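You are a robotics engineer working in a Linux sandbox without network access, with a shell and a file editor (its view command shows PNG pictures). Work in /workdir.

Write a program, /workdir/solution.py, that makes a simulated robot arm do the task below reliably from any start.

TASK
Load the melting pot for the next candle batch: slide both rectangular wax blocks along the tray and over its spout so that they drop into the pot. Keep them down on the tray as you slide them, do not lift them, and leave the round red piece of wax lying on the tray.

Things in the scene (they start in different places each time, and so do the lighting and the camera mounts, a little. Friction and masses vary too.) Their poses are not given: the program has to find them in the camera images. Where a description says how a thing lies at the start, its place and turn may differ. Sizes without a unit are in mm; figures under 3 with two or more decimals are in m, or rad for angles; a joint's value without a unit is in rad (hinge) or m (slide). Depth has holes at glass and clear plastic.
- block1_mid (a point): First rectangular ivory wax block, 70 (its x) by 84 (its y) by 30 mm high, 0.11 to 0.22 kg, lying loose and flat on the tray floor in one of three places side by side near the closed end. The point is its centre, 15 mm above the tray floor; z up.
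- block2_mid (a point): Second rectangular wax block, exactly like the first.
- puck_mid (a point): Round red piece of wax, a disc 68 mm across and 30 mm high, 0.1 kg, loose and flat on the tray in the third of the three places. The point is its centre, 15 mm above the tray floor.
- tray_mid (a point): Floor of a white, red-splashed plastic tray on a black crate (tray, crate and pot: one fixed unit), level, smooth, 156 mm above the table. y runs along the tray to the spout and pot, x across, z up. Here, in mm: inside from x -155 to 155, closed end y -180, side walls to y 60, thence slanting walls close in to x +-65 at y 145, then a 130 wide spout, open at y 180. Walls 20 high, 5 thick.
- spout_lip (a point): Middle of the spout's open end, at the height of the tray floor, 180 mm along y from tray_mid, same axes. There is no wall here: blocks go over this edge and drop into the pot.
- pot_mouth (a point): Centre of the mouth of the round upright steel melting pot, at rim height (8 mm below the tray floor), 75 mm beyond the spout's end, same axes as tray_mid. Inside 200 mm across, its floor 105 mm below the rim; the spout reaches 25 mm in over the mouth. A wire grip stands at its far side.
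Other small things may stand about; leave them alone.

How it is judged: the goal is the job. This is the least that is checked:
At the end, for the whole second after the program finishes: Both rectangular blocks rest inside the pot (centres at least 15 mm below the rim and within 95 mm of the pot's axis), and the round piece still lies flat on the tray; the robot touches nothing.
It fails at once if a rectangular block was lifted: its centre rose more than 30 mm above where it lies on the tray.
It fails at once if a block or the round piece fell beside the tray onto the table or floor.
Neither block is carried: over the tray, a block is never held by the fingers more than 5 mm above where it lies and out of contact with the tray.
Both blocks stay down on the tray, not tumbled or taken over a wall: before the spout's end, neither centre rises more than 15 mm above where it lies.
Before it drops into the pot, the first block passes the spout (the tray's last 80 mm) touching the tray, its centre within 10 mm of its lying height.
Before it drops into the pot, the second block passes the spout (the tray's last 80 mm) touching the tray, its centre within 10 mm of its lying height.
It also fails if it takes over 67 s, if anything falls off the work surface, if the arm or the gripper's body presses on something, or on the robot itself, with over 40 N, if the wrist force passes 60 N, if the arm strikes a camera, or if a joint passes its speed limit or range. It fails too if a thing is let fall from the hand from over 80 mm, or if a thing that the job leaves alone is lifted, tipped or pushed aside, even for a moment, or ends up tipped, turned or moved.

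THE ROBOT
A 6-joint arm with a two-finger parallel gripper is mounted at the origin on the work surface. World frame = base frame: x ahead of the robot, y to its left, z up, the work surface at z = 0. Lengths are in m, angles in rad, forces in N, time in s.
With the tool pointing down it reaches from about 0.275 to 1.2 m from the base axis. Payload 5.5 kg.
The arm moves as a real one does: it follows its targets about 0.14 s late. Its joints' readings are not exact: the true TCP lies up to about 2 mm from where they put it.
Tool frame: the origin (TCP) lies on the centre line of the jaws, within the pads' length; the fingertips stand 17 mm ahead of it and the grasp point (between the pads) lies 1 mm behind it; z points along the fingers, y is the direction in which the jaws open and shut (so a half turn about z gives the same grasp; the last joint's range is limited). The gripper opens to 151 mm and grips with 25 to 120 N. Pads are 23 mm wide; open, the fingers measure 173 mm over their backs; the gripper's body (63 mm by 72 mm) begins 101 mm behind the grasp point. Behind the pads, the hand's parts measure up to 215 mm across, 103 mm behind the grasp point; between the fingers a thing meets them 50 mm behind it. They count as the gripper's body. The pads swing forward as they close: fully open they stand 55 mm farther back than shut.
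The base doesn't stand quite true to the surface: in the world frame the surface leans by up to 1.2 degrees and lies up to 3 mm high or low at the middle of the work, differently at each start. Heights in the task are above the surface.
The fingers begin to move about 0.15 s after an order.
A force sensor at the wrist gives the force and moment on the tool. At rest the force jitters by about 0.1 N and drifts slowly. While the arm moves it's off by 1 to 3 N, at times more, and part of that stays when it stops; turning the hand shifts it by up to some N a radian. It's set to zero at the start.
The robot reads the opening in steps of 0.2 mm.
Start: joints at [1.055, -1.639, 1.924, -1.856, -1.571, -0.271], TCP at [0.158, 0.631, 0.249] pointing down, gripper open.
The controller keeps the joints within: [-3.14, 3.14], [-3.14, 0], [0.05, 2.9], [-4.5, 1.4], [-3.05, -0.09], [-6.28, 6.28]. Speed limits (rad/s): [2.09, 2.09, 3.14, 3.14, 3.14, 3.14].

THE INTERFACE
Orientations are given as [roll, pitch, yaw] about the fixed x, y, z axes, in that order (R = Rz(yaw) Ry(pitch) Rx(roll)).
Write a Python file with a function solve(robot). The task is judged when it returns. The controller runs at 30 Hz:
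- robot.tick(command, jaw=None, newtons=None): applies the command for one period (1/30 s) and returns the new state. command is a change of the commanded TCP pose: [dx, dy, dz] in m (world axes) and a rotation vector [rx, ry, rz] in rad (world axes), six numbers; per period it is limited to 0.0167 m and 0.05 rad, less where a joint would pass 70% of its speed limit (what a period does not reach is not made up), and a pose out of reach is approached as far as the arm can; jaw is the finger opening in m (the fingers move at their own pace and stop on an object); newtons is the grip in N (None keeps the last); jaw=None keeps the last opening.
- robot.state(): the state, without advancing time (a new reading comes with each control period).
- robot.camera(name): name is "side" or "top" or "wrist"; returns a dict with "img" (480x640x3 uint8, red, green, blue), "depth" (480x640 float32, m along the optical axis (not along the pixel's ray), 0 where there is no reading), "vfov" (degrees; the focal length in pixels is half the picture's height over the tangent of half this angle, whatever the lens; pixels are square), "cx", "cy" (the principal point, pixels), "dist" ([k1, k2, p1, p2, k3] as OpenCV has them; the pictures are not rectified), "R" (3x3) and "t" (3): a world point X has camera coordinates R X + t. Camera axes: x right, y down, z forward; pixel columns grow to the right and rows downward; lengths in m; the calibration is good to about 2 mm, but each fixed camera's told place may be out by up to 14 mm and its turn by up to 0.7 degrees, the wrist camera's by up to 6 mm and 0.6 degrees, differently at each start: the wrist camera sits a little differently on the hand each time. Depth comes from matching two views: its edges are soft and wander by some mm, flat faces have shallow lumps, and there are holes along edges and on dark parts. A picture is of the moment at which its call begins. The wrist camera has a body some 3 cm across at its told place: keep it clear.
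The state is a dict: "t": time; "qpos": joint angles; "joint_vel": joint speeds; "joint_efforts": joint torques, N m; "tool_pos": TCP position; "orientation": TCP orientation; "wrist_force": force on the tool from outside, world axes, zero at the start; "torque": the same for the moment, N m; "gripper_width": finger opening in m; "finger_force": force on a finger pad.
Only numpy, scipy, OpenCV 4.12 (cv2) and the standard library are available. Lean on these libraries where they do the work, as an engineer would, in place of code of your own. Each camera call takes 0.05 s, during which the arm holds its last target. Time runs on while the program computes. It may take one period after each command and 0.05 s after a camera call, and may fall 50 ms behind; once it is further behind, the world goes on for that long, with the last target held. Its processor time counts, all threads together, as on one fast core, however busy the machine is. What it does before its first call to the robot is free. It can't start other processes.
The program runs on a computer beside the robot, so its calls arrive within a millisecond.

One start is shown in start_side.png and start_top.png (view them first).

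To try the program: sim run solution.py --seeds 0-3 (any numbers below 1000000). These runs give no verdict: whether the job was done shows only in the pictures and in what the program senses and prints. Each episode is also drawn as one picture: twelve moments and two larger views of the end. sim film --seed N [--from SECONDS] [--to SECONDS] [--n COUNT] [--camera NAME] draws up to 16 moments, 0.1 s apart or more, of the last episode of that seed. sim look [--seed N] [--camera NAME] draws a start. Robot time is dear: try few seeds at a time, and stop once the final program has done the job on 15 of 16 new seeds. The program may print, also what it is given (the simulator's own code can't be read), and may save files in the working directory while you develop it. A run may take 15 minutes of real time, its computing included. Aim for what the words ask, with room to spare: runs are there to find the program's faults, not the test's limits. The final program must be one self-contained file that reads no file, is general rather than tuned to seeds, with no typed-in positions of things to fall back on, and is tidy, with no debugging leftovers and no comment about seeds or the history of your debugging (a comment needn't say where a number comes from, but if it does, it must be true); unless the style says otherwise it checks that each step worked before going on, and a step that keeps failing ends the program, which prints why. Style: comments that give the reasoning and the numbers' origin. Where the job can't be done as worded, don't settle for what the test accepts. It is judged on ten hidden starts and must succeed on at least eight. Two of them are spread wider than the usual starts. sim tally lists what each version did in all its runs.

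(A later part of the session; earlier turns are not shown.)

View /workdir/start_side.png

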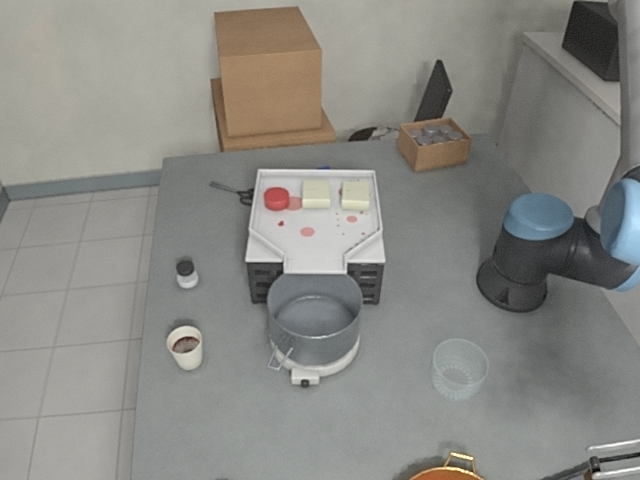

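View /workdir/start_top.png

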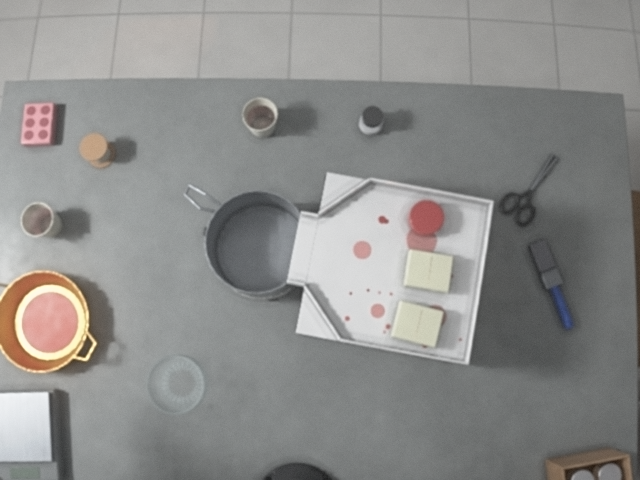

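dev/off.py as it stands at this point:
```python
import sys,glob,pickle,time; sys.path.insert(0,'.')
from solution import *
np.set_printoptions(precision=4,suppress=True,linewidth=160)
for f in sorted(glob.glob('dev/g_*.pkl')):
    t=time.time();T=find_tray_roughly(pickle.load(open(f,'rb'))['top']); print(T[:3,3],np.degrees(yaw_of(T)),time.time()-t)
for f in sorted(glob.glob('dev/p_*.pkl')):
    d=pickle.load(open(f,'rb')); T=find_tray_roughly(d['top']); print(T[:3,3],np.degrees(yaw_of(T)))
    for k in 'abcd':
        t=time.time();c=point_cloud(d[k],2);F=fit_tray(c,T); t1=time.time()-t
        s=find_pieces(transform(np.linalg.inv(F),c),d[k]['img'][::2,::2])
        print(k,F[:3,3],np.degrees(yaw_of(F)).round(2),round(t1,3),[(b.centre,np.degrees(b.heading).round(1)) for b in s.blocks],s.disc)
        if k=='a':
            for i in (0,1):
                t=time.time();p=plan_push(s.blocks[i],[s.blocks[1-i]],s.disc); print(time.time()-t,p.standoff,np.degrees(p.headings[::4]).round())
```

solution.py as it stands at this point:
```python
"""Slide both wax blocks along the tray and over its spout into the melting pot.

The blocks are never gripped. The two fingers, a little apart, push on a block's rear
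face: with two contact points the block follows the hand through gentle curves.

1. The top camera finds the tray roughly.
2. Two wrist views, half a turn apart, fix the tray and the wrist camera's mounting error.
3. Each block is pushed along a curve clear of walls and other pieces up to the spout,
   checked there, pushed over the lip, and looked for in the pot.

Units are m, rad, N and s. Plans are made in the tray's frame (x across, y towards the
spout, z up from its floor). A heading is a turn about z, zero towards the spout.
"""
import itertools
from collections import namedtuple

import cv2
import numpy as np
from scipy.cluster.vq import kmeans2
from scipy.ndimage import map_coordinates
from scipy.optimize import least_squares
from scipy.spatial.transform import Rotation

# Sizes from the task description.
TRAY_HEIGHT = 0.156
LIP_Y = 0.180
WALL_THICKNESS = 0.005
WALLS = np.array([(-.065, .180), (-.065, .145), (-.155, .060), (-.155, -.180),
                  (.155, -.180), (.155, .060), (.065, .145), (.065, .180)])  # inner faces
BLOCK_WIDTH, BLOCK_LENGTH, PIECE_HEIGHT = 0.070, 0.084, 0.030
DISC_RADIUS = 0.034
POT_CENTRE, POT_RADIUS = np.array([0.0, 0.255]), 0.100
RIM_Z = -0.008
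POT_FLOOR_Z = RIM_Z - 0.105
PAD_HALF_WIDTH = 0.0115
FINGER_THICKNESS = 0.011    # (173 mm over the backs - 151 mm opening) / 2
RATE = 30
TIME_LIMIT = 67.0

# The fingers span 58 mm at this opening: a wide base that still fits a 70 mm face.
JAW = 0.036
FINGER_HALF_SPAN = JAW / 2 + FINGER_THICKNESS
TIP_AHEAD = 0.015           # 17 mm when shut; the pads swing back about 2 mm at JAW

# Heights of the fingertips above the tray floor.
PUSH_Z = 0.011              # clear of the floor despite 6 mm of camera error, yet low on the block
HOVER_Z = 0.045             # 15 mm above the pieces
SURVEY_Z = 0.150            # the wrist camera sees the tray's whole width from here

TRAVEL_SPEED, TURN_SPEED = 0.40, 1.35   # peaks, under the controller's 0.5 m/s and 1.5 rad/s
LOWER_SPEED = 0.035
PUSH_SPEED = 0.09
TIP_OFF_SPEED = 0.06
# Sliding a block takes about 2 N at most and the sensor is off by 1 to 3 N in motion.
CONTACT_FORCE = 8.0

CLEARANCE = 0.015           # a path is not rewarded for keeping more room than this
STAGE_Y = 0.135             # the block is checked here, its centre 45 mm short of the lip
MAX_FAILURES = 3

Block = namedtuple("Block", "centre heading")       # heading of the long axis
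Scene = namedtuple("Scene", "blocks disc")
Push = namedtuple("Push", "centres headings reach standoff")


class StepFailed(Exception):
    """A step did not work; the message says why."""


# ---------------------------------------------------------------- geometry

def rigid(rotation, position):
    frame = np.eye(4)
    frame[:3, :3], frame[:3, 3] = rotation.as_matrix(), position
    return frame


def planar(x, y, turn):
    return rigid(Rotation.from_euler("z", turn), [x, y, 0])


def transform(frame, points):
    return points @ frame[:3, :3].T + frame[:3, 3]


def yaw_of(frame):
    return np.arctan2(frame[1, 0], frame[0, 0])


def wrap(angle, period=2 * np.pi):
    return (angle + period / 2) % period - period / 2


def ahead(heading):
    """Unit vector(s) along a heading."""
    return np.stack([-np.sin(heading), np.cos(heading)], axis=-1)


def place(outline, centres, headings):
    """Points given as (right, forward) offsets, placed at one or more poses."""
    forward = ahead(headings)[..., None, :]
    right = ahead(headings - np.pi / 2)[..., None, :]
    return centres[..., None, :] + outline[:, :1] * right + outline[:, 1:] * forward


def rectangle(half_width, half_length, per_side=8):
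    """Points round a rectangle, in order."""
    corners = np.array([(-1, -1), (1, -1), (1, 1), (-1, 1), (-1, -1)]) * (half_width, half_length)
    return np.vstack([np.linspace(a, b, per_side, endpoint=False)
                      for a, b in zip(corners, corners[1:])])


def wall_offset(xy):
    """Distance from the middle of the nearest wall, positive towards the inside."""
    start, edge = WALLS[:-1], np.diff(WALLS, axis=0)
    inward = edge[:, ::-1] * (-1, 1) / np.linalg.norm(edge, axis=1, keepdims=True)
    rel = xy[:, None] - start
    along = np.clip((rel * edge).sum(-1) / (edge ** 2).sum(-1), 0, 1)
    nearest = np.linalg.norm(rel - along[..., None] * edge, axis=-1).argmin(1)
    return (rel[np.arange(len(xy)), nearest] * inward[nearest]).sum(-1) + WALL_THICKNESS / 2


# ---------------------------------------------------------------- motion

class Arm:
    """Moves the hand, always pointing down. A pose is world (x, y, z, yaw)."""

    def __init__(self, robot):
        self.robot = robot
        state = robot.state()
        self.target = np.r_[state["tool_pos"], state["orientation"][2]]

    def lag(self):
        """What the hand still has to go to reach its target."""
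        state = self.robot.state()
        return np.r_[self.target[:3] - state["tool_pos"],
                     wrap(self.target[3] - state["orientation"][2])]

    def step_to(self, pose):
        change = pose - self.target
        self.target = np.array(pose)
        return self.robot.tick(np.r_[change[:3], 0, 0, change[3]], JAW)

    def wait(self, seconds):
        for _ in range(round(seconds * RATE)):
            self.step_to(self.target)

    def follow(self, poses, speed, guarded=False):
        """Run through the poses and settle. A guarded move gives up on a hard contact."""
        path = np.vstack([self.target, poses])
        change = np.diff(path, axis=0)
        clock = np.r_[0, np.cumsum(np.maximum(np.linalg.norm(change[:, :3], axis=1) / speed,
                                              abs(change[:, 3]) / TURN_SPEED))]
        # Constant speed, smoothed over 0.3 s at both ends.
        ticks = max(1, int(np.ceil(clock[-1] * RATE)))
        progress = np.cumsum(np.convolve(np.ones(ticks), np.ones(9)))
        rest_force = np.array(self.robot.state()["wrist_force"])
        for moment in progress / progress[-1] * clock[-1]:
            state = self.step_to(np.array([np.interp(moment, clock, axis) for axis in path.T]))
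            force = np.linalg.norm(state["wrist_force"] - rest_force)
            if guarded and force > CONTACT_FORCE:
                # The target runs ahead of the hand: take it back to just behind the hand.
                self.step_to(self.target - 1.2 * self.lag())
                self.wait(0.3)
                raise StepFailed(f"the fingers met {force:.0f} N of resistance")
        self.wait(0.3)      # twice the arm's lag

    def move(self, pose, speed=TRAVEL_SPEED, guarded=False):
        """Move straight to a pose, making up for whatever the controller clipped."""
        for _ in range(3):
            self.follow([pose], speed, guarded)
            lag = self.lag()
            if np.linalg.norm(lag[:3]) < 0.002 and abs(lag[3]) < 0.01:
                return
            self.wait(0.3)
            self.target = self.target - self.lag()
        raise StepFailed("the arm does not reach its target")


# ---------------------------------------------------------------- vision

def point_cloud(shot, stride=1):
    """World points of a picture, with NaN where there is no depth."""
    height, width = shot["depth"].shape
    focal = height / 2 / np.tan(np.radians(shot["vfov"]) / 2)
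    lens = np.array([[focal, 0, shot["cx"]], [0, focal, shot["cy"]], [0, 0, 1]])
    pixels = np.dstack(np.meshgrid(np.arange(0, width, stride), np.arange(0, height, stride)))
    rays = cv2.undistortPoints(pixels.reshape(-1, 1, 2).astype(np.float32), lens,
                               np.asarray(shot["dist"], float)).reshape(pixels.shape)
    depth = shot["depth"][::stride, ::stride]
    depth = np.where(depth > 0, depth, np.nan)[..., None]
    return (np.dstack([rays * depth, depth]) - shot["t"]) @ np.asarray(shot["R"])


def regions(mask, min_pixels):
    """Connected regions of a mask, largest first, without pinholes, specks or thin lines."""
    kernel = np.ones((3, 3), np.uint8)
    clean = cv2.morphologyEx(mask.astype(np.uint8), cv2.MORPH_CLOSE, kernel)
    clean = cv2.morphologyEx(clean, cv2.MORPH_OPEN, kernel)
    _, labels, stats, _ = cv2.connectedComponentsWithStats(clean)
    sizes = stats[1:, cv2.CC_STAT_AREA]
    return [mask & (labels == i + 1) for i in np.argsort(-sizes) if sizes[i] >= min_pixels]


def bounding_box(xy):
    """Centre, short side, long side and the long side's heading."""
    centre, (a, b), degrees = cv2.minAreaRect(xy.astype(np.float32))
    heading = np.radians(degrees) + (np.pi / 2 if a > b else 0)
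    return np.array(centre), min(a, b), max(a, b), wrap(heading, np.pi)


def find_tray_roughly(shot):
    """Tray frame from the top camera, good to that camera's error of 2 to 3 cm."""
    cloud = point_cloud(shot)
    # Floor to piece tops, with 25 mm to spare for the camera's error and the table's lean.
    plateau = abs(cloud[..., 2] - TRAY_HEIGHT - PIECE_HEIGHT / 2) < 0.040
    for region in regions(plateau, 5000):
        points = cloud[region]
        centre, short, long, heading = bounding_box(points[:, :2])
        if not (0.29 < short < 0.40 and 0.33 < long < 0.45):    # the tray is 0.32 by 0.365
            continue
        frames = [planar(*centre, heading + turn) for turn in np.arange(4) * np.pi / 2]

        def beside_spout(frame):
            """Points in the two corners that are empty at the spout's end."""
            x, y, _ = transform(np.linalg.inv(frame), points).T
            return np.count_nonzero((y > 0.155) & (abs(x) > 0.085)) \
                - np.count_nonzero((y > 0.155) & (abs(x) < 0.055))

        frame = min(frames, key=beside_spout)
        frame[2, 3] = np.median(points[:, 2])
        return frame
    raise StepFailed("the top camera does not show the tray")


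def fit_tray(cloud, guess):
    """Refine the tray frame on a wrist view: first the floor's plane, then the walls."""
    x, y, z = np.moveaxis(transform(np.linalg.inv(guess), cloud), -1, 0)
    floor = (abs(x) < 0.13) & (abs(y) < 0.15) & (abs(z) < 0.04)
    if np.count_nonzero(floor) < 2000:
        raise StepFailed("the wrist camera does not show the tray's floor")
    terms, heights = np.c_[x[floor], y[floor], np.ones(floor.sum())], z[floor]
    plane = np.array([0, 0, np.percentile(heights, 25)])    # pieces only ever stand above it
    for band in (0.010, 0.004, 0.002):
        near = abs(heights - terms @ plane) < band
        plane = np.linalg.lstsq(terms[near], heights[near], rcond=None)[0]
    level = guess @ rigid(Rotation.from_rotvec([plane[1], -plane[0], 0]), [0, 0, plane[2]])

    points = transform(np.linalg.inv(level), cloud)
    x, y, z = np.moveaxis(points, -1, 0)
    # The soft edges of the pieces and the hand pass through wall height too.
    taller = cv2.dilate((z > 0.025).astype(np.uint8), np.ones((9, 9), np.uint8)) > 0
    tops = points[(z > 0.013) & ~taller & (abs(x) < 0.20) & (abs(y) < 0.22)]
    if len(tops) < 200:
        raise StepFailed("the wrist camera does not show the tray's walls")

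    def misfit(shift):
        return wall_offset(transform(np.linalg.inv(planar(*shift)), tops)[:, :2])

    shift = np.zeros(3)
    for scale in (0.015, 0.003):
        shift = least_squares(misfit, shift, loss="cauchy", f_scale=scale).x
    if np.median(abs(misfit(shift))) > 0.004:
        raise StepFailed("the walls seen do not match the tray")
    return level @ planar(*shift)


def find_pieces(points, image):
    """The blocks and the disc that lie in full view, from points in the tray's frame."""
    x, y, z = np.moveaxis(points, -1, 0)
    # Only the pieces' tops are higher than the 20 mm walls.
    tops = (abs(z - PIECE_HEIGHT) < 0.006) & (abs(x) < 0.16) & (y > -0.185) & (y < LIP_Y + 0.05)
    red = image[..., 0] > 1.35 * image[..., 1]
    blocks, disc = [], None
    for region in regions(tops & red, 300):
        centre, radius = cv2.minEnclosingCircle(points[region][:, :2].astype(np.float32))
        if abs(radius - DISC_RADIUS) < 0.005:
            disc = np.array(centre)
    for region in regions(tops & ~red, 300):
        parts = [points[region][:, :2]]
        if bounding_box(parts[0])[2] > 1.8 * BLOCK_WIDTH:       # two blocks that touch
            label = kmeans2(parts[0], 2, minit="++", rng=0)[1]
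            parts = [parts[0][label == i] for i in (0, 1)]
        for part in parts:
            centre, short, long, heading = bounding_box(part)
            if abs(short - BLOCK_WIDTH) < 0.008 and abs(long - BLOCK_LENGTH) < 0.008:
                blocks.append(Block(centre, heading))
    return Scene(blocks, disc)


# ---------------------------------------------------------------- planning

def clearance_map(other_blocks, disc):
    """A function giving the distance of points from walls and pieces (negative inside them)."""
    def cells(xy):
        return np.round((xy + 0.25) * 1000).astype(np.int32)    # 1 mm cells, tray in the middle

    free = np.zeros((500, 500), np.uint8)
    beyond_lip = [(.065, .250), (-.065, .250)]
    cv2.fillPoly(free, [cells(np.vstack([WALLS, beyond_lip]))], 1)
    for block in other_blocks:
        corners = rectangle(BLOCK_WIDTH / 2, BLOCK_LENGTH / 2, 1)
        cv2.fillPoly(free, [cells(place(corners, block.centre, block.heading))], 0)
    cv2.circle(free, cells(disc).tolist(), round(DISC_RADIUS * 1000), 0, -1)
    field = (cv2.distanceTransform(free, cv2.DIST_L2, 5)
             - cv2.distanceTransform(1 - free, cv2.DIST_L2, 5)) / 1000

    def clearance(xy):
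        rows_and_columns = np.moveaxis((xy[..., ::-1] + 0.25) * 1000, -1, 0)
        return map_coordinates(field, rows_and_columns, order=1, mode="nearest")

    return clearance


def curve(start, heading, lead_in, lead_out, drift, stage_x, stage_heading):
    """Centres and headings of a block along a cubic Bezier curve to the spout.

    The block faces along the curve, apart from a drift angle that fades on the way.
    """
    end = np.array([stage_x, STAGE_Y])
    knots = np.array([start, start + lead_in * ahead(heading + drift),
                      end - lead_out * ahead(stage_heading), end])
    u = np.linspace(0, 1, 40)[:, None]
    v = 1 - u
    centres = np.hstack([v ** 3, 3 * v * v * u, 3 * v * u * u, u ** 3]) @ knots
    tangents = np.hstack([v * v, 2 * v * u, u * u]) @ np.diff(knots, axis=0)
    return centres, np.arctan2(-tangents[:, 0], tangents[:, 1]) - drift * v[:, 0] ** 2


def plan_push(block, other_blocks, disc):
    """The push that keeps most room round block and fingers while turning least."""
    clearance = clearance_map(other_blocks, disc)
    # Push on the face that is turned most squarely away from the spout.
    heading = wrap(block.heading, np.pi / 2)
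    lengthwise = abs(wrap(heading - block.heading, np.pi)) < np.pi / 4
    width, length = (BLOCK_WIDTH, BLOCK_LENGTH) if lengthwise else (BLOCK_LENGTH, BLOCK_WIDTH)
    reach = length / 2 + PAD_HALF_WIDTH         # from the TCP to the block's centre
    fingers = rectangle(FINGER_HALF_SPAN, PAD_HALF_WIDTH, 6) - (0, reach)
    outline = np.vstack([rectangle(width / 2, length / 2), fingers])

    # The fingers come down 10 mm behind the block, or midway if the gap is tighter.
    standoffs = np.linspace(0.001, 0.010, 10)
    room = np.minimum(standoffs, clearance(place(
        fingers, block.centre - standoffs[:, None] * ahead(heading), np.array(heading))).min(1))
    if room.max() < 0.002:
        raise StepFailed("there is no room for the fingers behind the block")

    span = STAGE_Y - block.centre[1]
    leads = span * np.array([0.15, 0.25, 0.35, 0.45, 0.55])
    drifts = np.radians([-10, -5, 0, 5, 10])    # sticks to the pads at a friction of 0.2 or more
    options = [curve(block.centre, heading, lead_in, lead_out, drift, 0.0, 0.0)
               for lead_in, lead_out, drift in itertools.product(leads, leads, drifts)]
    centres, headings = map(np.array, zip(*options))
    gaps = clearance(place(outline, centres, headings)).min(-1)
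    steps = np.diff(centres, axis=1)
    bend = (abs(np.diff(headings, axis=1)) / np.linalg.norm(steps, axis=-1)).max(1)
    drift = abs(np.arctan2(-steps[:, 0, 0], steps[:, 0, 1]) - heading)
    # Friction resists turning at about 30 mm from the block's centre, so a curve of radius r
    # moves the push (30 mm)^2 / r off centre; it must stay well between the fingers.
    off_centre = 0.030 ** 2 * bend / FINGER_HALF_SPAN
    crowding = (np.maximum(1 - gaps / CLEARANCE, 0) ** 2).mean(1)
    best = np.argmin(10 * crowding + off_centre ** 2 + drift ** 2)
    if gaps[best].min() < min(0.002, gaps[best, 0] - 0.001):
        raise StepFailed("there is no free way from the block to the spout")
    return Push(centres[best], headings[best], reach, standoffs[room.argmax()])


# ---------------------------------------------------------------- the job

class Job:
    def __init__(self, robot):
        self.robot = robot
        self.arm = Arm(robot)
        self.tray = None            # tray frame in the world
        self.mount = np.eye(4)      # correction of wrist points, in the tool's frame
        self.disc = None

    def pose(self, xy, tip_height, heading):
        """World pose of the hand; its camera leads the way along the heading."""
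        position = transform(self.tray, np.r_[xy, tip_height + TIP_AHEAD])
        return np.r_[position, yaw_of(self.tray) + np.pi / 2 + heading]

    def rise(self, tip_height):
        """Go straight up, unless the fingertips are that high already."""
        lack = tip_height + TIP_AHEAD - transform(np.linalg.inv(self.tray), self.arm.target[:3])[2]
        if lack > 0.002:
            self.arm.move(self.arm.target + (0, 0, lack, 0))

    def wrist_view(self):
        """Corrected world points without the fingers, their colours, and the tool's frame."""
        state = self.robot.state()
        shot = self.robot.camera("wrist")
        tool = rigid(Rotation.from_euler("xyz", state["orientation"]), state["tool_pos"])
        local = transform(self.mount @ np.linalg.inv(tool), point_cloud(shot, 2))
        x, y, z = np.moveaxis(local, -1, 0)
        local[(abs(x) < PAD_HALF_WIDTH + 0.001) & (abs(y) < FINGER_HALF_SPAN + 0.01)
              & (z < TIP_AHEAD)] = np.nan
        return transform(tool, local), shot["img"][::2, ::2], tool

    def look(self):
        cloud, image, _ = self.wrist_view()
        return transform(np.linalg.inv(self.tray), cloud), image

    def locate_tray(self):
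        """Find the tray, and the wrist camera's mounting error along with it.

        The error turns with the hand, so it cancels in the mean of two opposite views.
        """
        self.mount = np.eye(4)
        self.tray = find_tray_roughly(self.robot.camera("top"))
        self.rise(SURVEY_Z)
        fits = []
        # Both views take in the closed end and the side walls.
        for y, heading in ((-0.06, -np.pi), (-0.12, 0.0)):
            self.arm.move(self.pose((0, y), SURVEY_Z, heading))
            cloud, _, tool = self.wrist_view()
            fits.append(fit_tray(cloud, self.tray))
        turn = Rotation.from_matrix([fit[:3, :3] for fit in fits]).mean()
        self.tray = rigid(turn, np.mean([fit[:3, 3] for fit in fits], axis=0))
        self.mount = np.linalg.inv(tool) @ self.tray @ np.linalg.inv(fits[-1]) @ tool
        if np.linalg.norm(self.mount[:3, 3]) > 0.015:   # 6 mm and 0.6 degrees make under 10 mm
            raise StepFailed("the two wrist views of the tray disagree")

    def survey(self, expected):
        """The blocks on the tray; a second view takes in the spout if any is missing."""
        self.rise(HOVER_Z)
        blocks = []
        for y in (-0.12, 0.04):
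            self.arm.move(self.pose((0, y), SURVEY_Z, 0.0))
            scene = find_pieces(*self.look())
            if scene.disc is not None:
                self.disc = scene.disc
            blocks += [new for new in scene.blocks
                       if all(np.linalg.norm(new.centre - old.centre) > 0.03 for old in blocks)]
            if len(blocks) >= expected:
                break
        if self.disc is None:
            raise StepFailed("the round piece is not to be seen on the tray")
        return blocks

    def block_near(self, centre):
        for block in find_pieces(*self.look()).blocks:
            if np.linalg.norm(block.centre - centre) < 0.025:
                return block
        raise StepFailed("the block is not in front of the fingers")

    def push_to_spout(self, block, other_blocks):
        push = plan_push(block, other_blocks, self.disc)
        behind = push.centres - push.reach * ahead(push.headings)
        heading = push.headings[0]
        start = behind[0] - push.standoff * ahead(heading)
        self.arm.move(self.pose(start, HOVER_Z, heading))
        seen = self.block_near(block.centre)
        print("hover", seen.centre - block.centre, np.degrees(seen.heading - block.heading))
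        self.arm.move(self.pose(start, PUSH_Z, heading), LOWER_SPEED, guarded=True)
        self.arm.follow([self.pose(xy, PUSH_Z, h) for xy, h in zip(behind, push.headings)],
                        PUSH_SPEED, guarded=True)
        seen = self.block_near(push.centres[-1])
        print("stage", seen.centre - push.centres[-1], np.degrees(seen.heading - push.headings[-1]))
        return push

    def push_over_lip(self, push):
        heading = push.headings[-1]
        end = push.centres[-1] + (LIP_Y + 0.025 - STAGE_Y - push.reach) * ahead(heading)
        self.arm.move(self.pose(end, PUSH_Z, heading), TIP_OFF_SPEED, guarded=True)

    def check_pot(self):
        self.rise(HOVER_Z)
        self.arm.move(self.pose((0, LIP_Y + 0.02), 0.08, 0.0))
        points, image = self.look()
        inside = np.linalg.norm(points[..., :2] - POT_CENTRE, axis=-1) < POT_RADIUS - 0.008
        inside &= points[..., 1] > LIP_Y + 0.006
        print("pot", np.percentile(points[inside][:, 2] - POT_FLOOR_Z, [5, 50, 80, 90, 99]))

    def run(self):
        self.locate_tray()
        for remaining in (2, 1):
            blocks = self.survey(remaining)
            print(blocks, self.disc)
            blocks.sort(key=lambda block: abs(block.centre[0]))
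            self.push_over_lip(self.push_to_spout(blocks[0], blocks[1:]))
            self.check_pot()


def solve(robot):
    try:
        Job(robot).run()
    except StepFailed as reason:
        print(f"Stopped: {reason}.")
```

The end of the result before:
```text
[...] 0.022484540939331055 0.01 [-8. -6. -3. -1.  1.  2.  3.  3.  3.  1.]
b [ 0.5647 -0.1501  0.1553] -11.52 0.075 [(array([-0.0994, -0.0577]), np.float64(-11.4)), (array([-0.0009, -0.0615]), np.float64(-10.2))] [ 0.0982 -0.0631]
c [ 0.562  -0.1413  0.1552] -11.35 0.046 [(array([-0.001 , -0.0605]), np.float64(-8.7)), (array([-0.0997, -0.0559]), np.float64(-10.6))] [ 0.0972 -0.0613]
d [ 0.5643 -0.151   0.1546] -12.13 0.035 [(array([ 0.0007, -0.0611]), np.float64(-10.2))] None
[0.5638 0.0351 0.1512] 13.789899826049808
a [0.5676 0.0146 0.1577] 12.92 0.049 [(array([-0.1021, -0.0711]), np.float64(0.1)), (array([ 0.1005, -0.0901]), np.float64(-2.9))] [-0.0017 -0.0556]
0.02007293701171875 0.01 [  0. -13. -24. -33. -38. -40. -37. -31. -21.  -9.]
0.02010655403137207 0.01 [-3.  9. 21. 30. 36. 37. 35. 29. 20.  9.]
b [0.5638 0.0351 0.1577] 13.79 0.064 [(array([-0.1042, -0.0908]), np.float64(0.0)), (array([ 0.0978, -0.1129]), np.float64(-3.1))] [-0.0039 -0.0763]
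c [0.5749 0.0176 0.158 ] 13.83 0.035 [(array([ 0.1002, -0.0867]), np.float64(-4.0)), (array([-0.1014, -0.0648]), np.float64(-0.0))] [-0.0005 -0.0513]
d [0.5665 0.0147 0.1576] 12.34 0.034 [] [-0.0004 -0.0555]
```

```bash
cd /workdir; python3 - <<'E'
s=open('solution.py').read()
a=s.index("    nearest = np.linalg.norm(rel - along"); b=s.index("# ---------------------------------------------------------------- motion")
s=s[:a]+'''    away = rel - along[..., None] * edge
    nearest = np.linalg.norm(away, axis=-1).argmin(1)
    away = away[np.arange(len(xy)), nearest]
    side = np.sign((away * inward[nearest]).sum(-1))
    return side * np.linalg.norm(away, axis=-1) + WALL_THICKNESS / 2


'''+s[b:]
s=s.replace("inward = edge[:, ::-1] * (-1, 1) / np.linalg.norm(edge, axis=1, keepdims=True)","inward = edge[:, ::-1] * (-1, 1)")
open('solution.py','w').write(s)
E
python3 dev/off.py | tail -14
cat > dev/off2.py <<'E'
import sys,glob,pickle,time; sys.path.insert(0,'.')
from solution import *
rows=[]
for f in sorted(glob.glob('dev/p_*.pkl')):
    d=pickle.load(open(f,'rb')); T=find_tray_roughly(d['top']); r=[]
    for k in 'acd':
        c=point_cloud(d[k],1);F=fit_tray(c[::2,::2],T);p=transform(np.linalg.inv(F),c).reshape(-1,3); p=p[(abs(p[:,0])<.2)&(abs(p[:,1])<.2)&(p[:,2]>.013)&(p[:,2]<.04)]
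        im=np.zeros((640,640,3),np.uint8); u=lambda q:np.round((q*(1,-1)+.2)*1600).astype(np.int32)
        q=u(p[:,:2]).clip(0,639); im[q[:,1],q[:,0]]=np.where(p[:,2:]>.024,(0,160,0),255); cv2.polylines(im,[u(WALLS)],False,(0,0,255)); r.append(im)
    rows.append(np.hstack(r))
cv2.imwrite('m.png',np.vstack(rows))
E
python3 dev/off2.py
```

View /workdir/m.png

```text
[ 0.58   -0.1483  0.1661] -10.09045410156249
a [ 0.5661 -0.1502  0.1552] -12.23 0.036 [(array([-0.0988, -0.0589]), np.float64(-9.7)), (array([-0.0014, -0.0609]), np.float64(-7.7))] [ 0.0974 -0.0618]
0.02134871482849121 0.01 [-10. -19. -28. -36. -41. -43. -40. -32. -21.  -9.]
0.021706581115722656 0.01 [-8. -6. -3. -1.  1.  2.  3.  3.  3.  1.]
b [ 0.5656 -0.1504  0.1553] -12.2 0.048 [(array([-0.0997, -0.0587]), np.float64(-10.7)), (array([-0.0011, -0.0613]), np.float64(-9.5))] [ 0.098  -0.0618]
c [ 0.5636 -0.1415  0.1552] -12.22 0.045 [(array([-0.0017, -0.0606]), np.float64(-7.8)), (array([-0.1005, -0.0576]), np.float64(-9.7))] [ 0.0965 -0.06  ]
d [ 0.5643 -0.151   0.1546] -12.13 0.037 [(array([ 0.0007, -0.0611]), np.float64(-10.2))] None
[0.5638 0.0351 0.1512] 13.789899826049808
a [0.5676 0.0145 0.1577] 12.93 0.043 [(array([-0.1021, -0.071 ]), np.float64(0.1)), (array([ 0.1005, -0.09  ]), np.float64(-2.9))] [-0.0017 -0.0555]
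0.021491527557373047 0.01 [  0. -13. -24. -33. -38. -40. -37. -31. -21.  -9.]
0.02126932144165039 0.01 [-3.  9. 21. 30. 36. 37. 35. 29. 20.  9.]
b [0.5674 0.0158 0.1577] 12.72 0.054 [(array([-0.1017, -0.0731]), np.float64(1.1)), (array([ 0.1007, -0.0914]), np.float64(-2.0))] [-0.0017 -0.0568]
c [0.5752 0.0224 0.158 ] 12.75 0.043 [(array([ 0.1004, -0.0895]), np.float64(-2.9)), (array([-0.1016, -0.0714]), np.float64(1.1))] [-0.001 -0.056]
d [0.5665 0.0147 0.1576] 12.35 0.031 [] [-0.0004 -0.0555]
```

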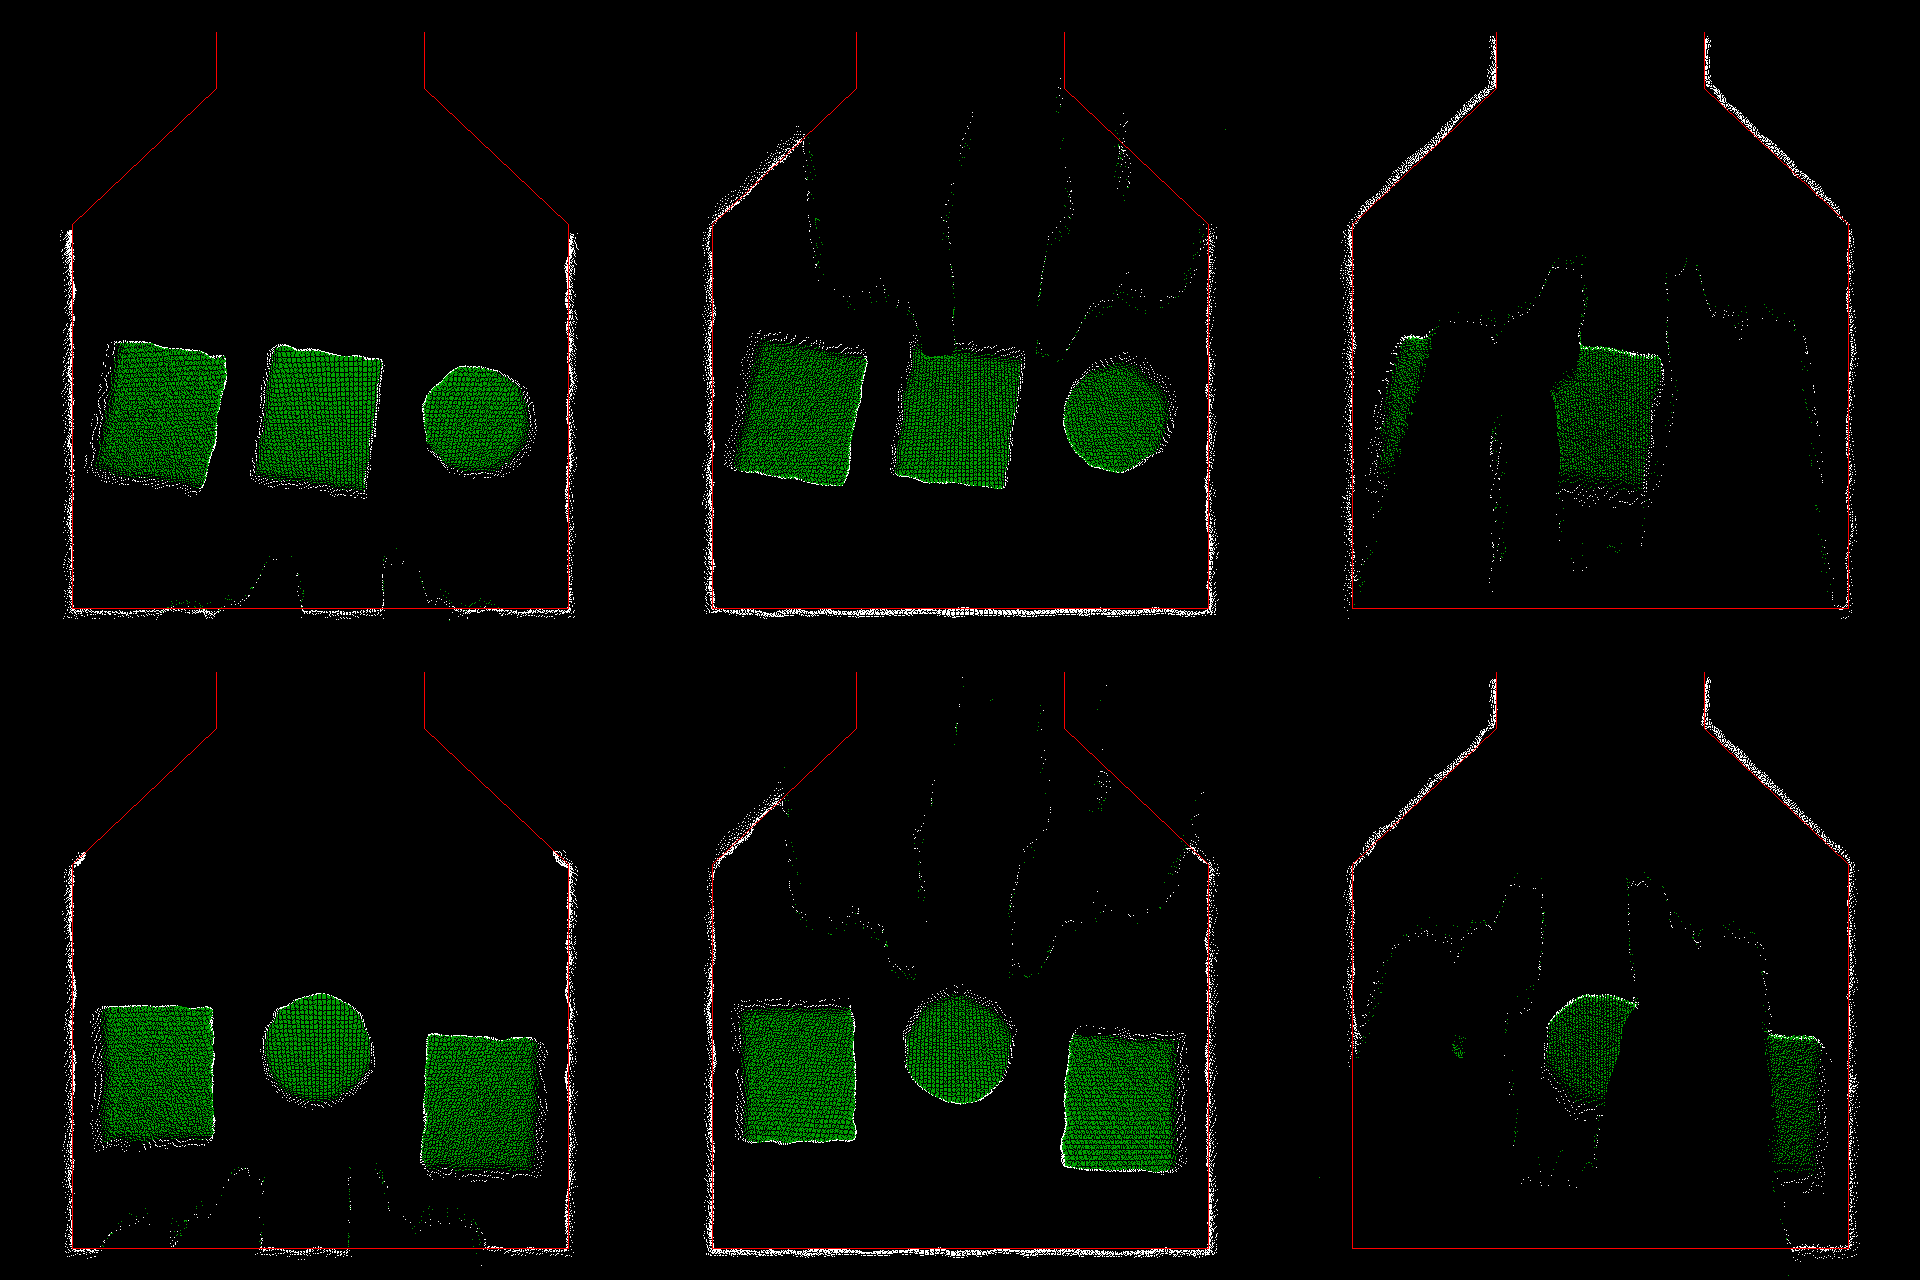

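```bash
cd /workdir; cat > dev/rec.sh <<'E'
#!/bin/bash
# solution + frame recorder
cd /workdir; rm -f dev/r_*.pkl
cat solution.py > dev/rec.py
cat >> dev/rec.py <<'P'

import pickle,time
_log=[]; _look=Job.look
def _l(self):
    r=_look(self); _log.append((self.robot.state()['t'],r[0].astype(np.float32),r[1].copy())); return r
Job.look=_l
_solve=solve
def solve(robot):
    np.set_printoptions(precision=4,suppress=True,linewidth=200,legacy='1.25')
    _solve(robot)
    pickle.dump(_log,open('/workdir/dev/r_%d.pkl'%(time.time_ns()//1000%10**11),'wb'))
P
sim run dev/rec.py --seeds $1
E
chmod +x dev/rec.sh; dev/rec.sh 1-2
```

```text
seed 1: ran (28.52 s)
  peaks (forces smoothed over 0.04 s; joint_speed as a share of its limit): {'wrist_N': 2.37, 'joint_speed': 0.44}
  printed:
    [Block(centre=array([-0.1012, -0.0721]), heading=0.025641148001878333), Block(centre=array([ 0.0998, -0.0902]), heading=-0.02071127063949163)] [-0.0019 -0.0559]
    hover [ 0.0002 -0.0003] -1.2531051635742085
    stage [-0.0013  0.0007] 0.037298120558264106
    pot [-0.0016  0.2847  0.3371  0.3438  0.3482]
    [Block(centre=array([-0.1018, -0.0719]), heading=0.007459943856097162)] [-0.0016 -0.0558]
    hover [-0.0003 -0.0006] -0.1667798459529816
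    stage [-0.0001  0.0006] -0.24429321289059389
    pot [-0.0015  0.2817  0.3368  0.3438  0.3482]
seed 2: ran (27.88 s)
  peaks (forces smoothed over 0.04 s; joint_speed as a share of its limit): {'wrist_N': 2.44, 'joint_speed': 0.47}
  printed:
    [Block(centre=array([-0.0992, -0.0587]), heading=-0.15529331737831953), Block(centre=array([-0.0012, -0.0623]), heading=-0.11842691209224299)] [ 0.0973 -0.0624]
    hover [-0.0007  0.    ] -0.6804122924804591
    stage [-0.0014  0.0007] -0.14414215087893198
    pot [-0.0019  0.2765  0.3348  0.3419  0.3462]
    [Block(centre=array([-0.0993, -0.0591]), heading=-0.159449047101333)] [ 0.0972 -0.0621]
    hover [-0.0001 -0.0012] -0.7894592285156021
    stage [-0.0007  0.0006] 0.15633831918239066
    pot [-0.0016  0.2743  0.3347  0.3418  0.3462]
seed 1 drawn, picture: /workdir/pics/film_10_1.png
seed 2 drawn, picture: /workdir/pics/film_10_2.png
2 run
```

View /workdir/pics/film_10_1.png

```bash
cd /workdir; cat > dev/rv.py <<'E'
import glob,pickle,cv2,numpy as np,sys
idx=[int(a) for a in sys.argv[1:]]
rows=[]
for f in sorted(glob.glob('dev/r_*.pkl')):
    L=pickle.load(open(f,'rb')); r=[]
    for i in idx:
        t,p,im=L[i]; z=np.nan_to_num(p[...,2],nan=-1)
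        v=cv2.applyColorMap(np.clip((z+.12)/.16*255,0,255).astype(np.uint8),cv2.COLORMAP_TURBO); v[z==-1]=0
        r+=[im[...,::-1],v]
    rows.append(np.hstack(r))
cv2.imwrite('m.png',np.vstack(rows))
E
python3 dev/rv.py 2 3 7
```

View /workdir/m.png

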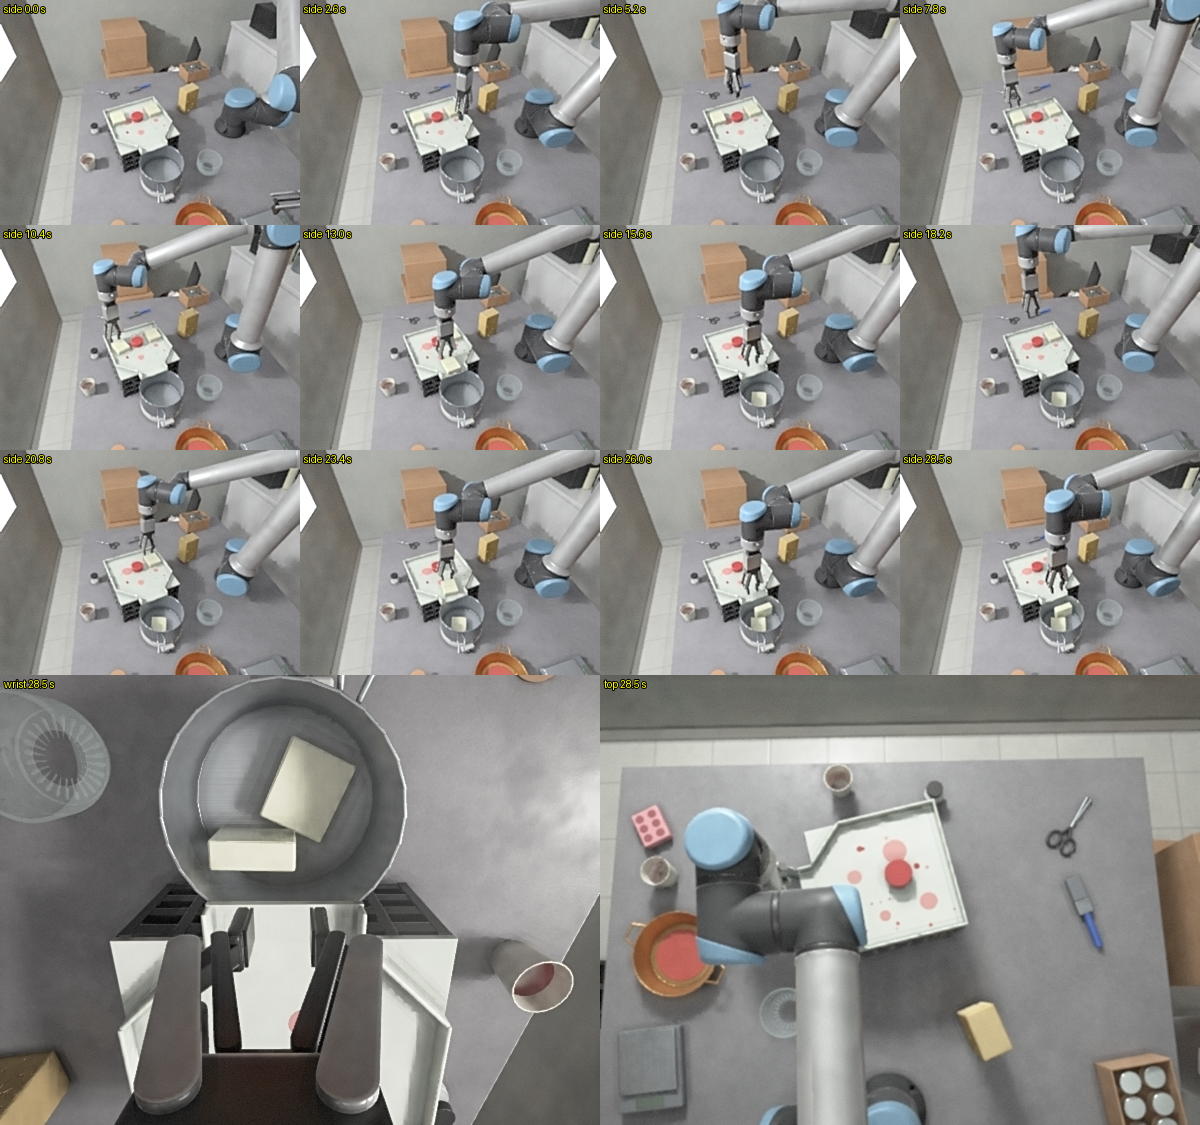

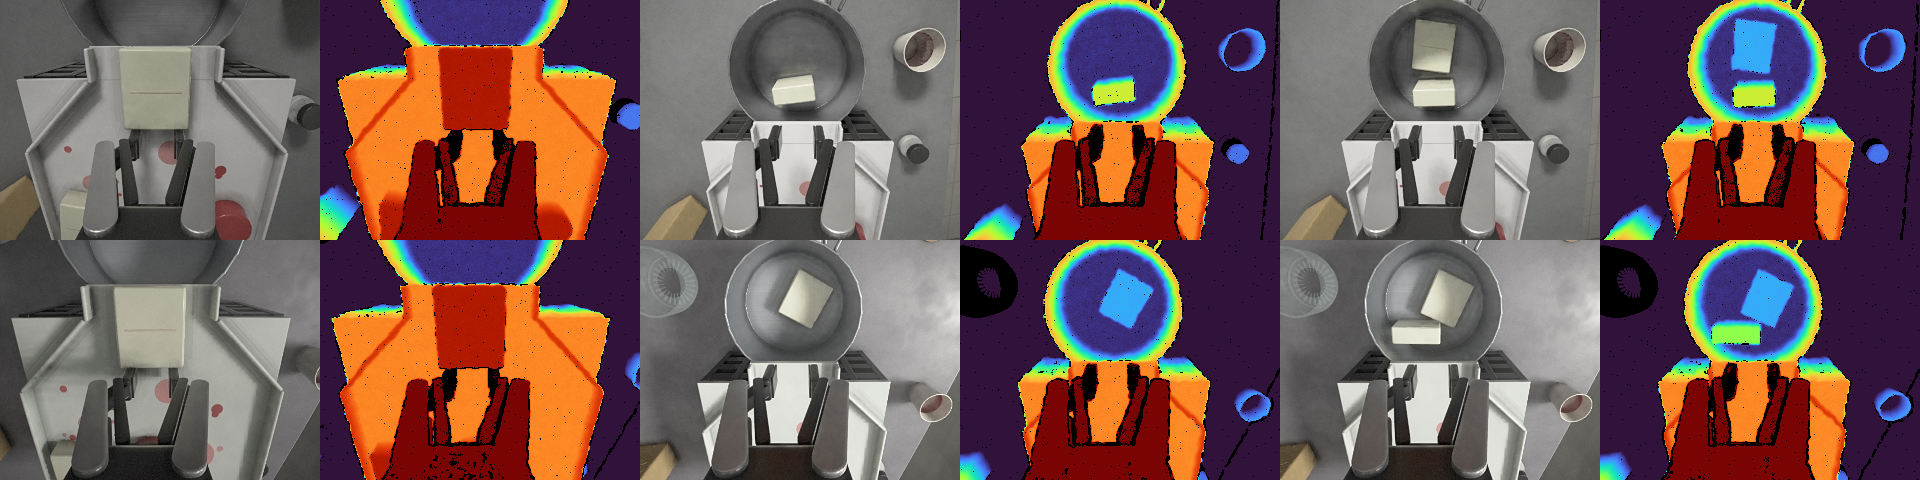

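```bash
cd /workdir; sim film --seed 2 --from 24.2 --to 25.7 --n 16 --camera side
```

```text
picture: /workdir/pics/part_0_2.png
```

View /workdir/pics/part_0_2.png

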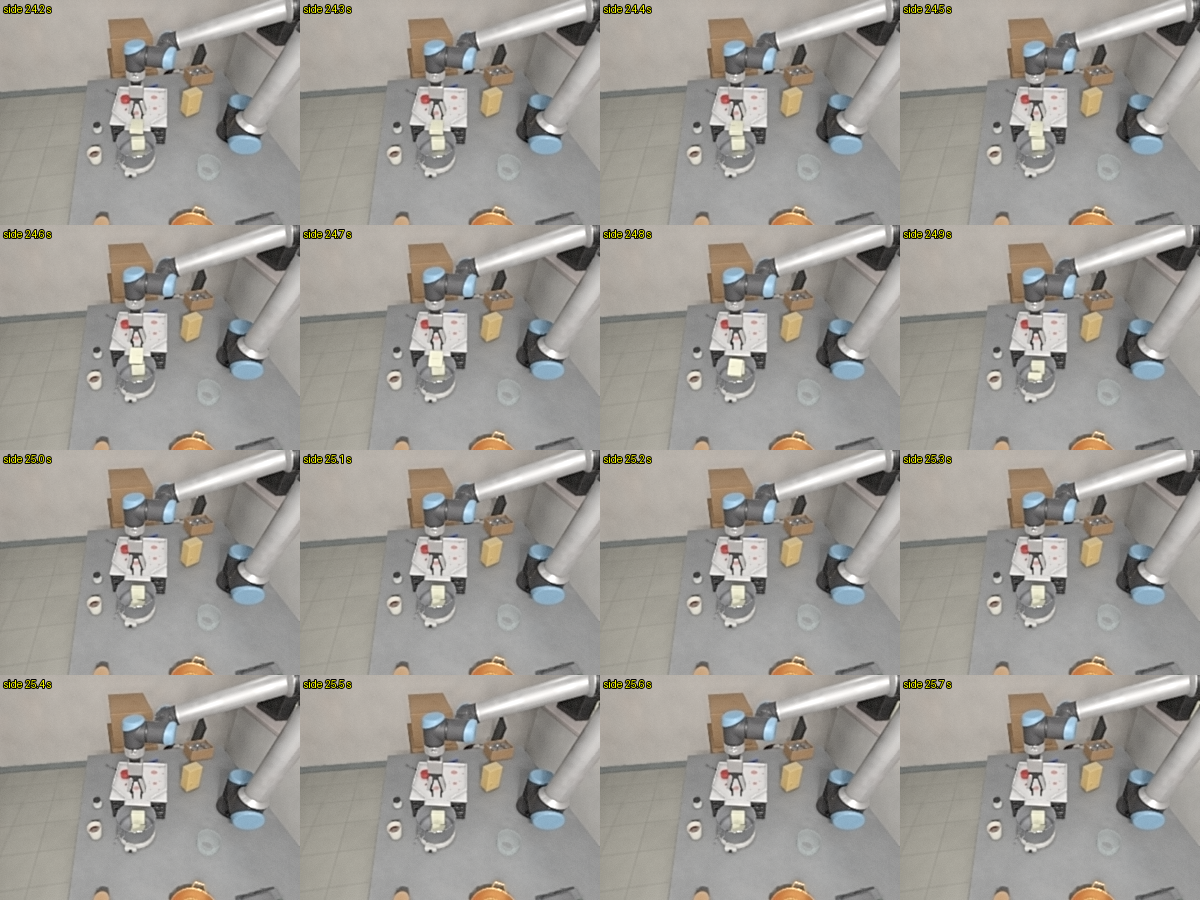

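```bash
cd /workdir; cat > dev/drop.py <<'E'
import numpy as np
V=np.array([.01,.02,.04,.06,.1,.15,.2,.25,.3,.35,.4,.45]); MU=np.array([.1,.2,.3,.4,.5,.7])
def run(L,mup,first=None):
    v0,mu=[a.ravel() for a in np.meshgrid(V,MU)]; n=len(v0); H=.03; I=(L*L+H*H)/12
    p=np.c_[np.full(n,0.),np.full(n,H/2)]; v=np.c_[v0,0*v0]; th=np.zeros(n); w=np.zeros(n); dt=2e-5; k=3e5; c=600
    land=np.full(n,np.nan)
    def contact(r,nrm,pen,mu,vs=0):
        vc=v+w[:,None]*np.c_[-r[:,1],r[:,0]]-vs; t=np.c_[nrm[:,1],-nrm[:,0]]
        fn=np.where(pen>0,np.maximum(k*pen-c*(vc*nrm).sum(1),0),0); ft=-np.clip(4000*(vc*t).sum(1),-mu*fn,mu*fn)
        f=fn[:,None]*nrm+ft[:,None]*t; return f,r[:,0]*f[:,1]-r[:,1]*f[:,0]
    up=np.tile([0,1.],(n,1)); ex=np.tile([1.,0],(n,1))
    for i in range(int(1.3/dt)):
        a=np.c_[np.cos(th),np.sin(th)]; b=np.c_[-a[:,1],a[:,0]]; F=np.tile([0,-9.81],(n,1)); T=np.zeros(n)
        r=-p; pen=(r*b).sum(1)+H/2; pen=np.where((abs((r*a).sum(1))<L/2)&(pen<.004),pen,0)
        f,t=contact(r,b,pen,mu); F=F+f;T=T+t
        for sx in(-1,1):
            for sy in(-1,1):
                r=a*sx*L/2+b*sy*H/2; q=p+r
                pen=-.113-q[:,1]; land=np.where(np.isnan(land)&(pen>0),th,land)
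                f,t=contact(r,up,pen,mup); F=F+f;T=T+t
                f,t=contact(r,-ex,q[:,0]-.168,mup); F=F+f;T=T+t
                f,t=contact(r,ex,np.where(q[:,1]<-.008,-.019-q[:,0],0),mup); F=F+f;T=T+t
                if sx<0 and sy<0:
                    f,t=contact(r,ex,np.where(q[:,1]>-.002,np.minimum(-L/2+v0*i*dt,-.012)-q[:,0],0),.5,np.c_[v0,0*v0]); F=F+f;T=T+t
        v=v+F*dt;w=w+T/I*dt;p=p+v*dt;th=th+w*dt
    print('L',L,'mup',mup,'rows mu',MU,'cols v',V)
    for j in range(len(MU)): print(' '.join('%4.0f>%4.0f@%3.0f'%(-np.degrees(land[i]),-np.degrees(th[i]),p[i,0]*1000) for i in range(j*len(V),(j+1)*len(V))))
import sys; run(float(sys.argv[1]),float(sys.argv[2]))
E
for a in ".084 .3" ".084 .6" ".07 .3" ".07 .6"; do python3 dev/drop.py $a > "dev/o_${a// /_}" & done; wait; cat dev/o_*
```

```text
L 0.07 mup 0.3 rows mu [0.1 0.2 0.3 0.4 0.5 0.7] cols v [0.01 0.02 0.04 0.06 0.1  0.15 0.2  0.25 0.3  0.35 0.4  0.45]
 102>  90@ 30  106> 180@ 79  109> 180@ 77  107> 180@ 79  100>  90@ 34   91>  90@ 47   81> 180@133   73> 180@133   67> 180@133   61>  90@ 93   56> 137@132   51>  -0@ 61
 114> 180@ 72  116> 180@ 73  117> 180@ 74  113> 180@ 72  102>  90@ 31   91>  90@ 47   80> 180@133   72> 180@133   66> 180@132   60>  90@ 94   55>  90@104   50>  -0@ 62
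 121> 180@ 80  121> 180@ 80  120> 180@ 77  117> 180@ 72  102>  90@ 30   90>  90@ 47   79> 180@133   71> 180@133   65> 180@132   59> 180@129   54>  90@104   49>  -0@ 64
 124> 180@ 86  123> 180@ 83  121> 180@ 78  117> 180@ 71  102>  90@ 31   89> 180@101   78> 180@133   71> 180@133   65> 180@132   59> 180@129   53>  90@104   48>  -0@ 65
 126> 180@ 87  124> 180@ 82  120> 180@ 74  116> 180@ 70  100>  90@ 32   88> 180@107   77> 180@132   71> 180@133   65> 180@133   58>  90@ 93   53>  -0@ 52   47>  -0@ 66
 nan>  53@ 20  122> 180@ 74  117> 180@ 68  112> 180@ 72   97>  90@ 35   85> 180@123   79> 180@129   73> 180@131   66> 180@133   59> 180@127   52>  -0@ 51   46>  -0@ 67
L 0.07 mup 0.6 rows mu [0.1 0.2 0.3 0.4 0.5 0.7] cols v [0.01 0.02 0.04 0.06 0.1  0.15 0.2  0.25 0.3  0.35 0.4  0.45]
 102>  90@ 30  106> 180@ 76  109> 180@ 74  107> 180@ 76  100>  90@ 34   91>  90@ 47   81> 180@116   73> 180@125   67> 180@133   61>  90@ 93   56> 136@132   51>  -0@ 63
 114> 180@ 72  116> 180@ 71  117> 180@ 70  113> 180@ 72  102>  90@ 31   91>  90@ 46   80> 180@116   72> 180@125   66> 180@132   60>  90@ 94   55>  90@104   50>  -0@ 63
 121> 180@ 73  121> 180@ 73  120> 180@ 72  117> 180@ 69  102>  90@ 30   90>  90@ 46   79> 180@116   71> 180@126   65> 180@131   59> 149@130   54>  90@104   49>  -0@ 64
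 124> 180@ 75  123> 180@ 74  121> 180@ 71  117> 180@ 68  102>  90@ 31   89> 180@ 97   78> 180@117   71> 180@126   65> 180@132   59> 150@130   53>  90@104   48>  -0@ 64
 126> 180@ 74  124> 180@ 72  120> 180@ 69  116> 180@ 68  100>  90@ 32   88> 180@ 99   77> 180@117   71> 180@125   65> 180@133   58>  90@ 93   53>  -0@ 53   47>  -0@ 64
 nan>  53@ 20  122> 180@ 68  117> 180@ 66  112> 180@ 68   97>  90@ 35   85> 180@105   79> 180@114   73> 180@121   66> 180@130   59> 158@130   52>  -0@ 52   46>  -0@ 62
L 0.084 mup 0.3 rows mu [0.1 0.2 0.3 0.4 0.5 0.7] cols v [0.01 0.02 0.04 0.06 0.1  0.15 0.2  0.25 0.3  0.35 0.4  0.45]
  93>  90@ 35   96>  90@ 32   99>  90@ 29   98>  90@ 31   92>  90@ 39   83> 180@126   74> 180@126   68> 180@119   62> 180@123   58>  91@ 99   54>  -0@ 50   49>  -0@ 76
 104> 180@ 83  106> 180@ 82  107> 180@ 81  104> 180@ 84   94>  90@ 36   83> 180@126   74> 180@126   67> 180@119   62> 180@123   57>  90@100   52>  -0@ 53   48>  -0@ 87
 111> 180@ 77  110> 180@ 77  110> 180@ 78  107> 180@ 80   95>  90@ 34   83> 180@126   73> 180@126   66>  90@ 79   61> 180@123   56>  -0@ 43   51>  -0@ 56   47>  -0@ 92
 114> 180@ 75  112> 180@ 74  110> 180@ 76  108> 180@ 79   94>  90@ 35   82> 180@125   72> 180@125   65> 180@120   60> 180@123   55>  -0@ 45   50>  -0@ 61   46>  -0@ 93
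 nan> 113@ 28  113> 180@ 73  110> 180@ 76  107> 180@ 79   93>  90@ 36   80> 180@124   71> 180@125   64> 180@121   59>  90@ 94   54>  -0@ 47   49>  -0@ 65   45>   0@ 93
 nan>   1@ 13  110> 180@ 75  107> 180@ 77  103> 180@ 81   90> 180@100   77> 180@125   69> 180@123   63> 180@123   58>  -0@ 36   52>  -0@ 49   47>  -0@ 74   43>   0@ 93
L 0.084 mup 0.6 rows mu [0.1 0.2 0.3 0.4 0.5 0.7] cols v [0.01 0.02 0.04 0.06 0.1  0.15 0.2  0.25 0.3  0.35 0.4  0.45]
  93>  90@ 35   96>  90@ 32   99>  90@ 29   98>  90@ 31   92>  90@ 39   83> 180@113   74> 180@124   68> 180@125   62> 142@126   58>  91@ 99   54>  -0@ 51   49>  -0@ 61
 104> 180@ 80  106> 180@ 79  107> 180@ 78  104> 180@ 81   94>  90@ 36   83> 180@112   74> 180@124   67> 180@126   62> 140@126   57>  90@100   52>  -0@ 53   48>  -0@ 63
 111> 180@ 75  110> 180@ 75  110> 180@ 75  107> 180@ 77   95>  90@ 34   83> 180@112   73> 180@125   66>  90@ 79   61> 139@126   56>  -0@ 44   51>  -0@ 55   47>  -0@ 65
 114> 180@ 74  112> 180@ 74  110> 180@ 74  108> 180@ 75   94>  90@ 35   82> 180@113   72> 180@126   65> 154@124   60> 137@127   55>  -0@ 46   50>  -0@ 56   46>  -0@ 66
 nan> 113@ 28  113> 180@ 73  110> 180@ 73  107> 180@ 75   93>  90@ 36   80> 180@114   71> 180@125   64> 151@124   59>  90@ 94   54>  -0@ 47   49>  -0@ 57   45>  -0@ 66
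 nan>   1@ 13  110> 180@ 71  107> 180@ 75  103> 180@ 79   90> 180@ 97   77> 180@118   69> 180@123   63> 147@125   58>  -0@ 37   52>  -0@ 48   47>  -0@ 57   43>  -0@ 66
```

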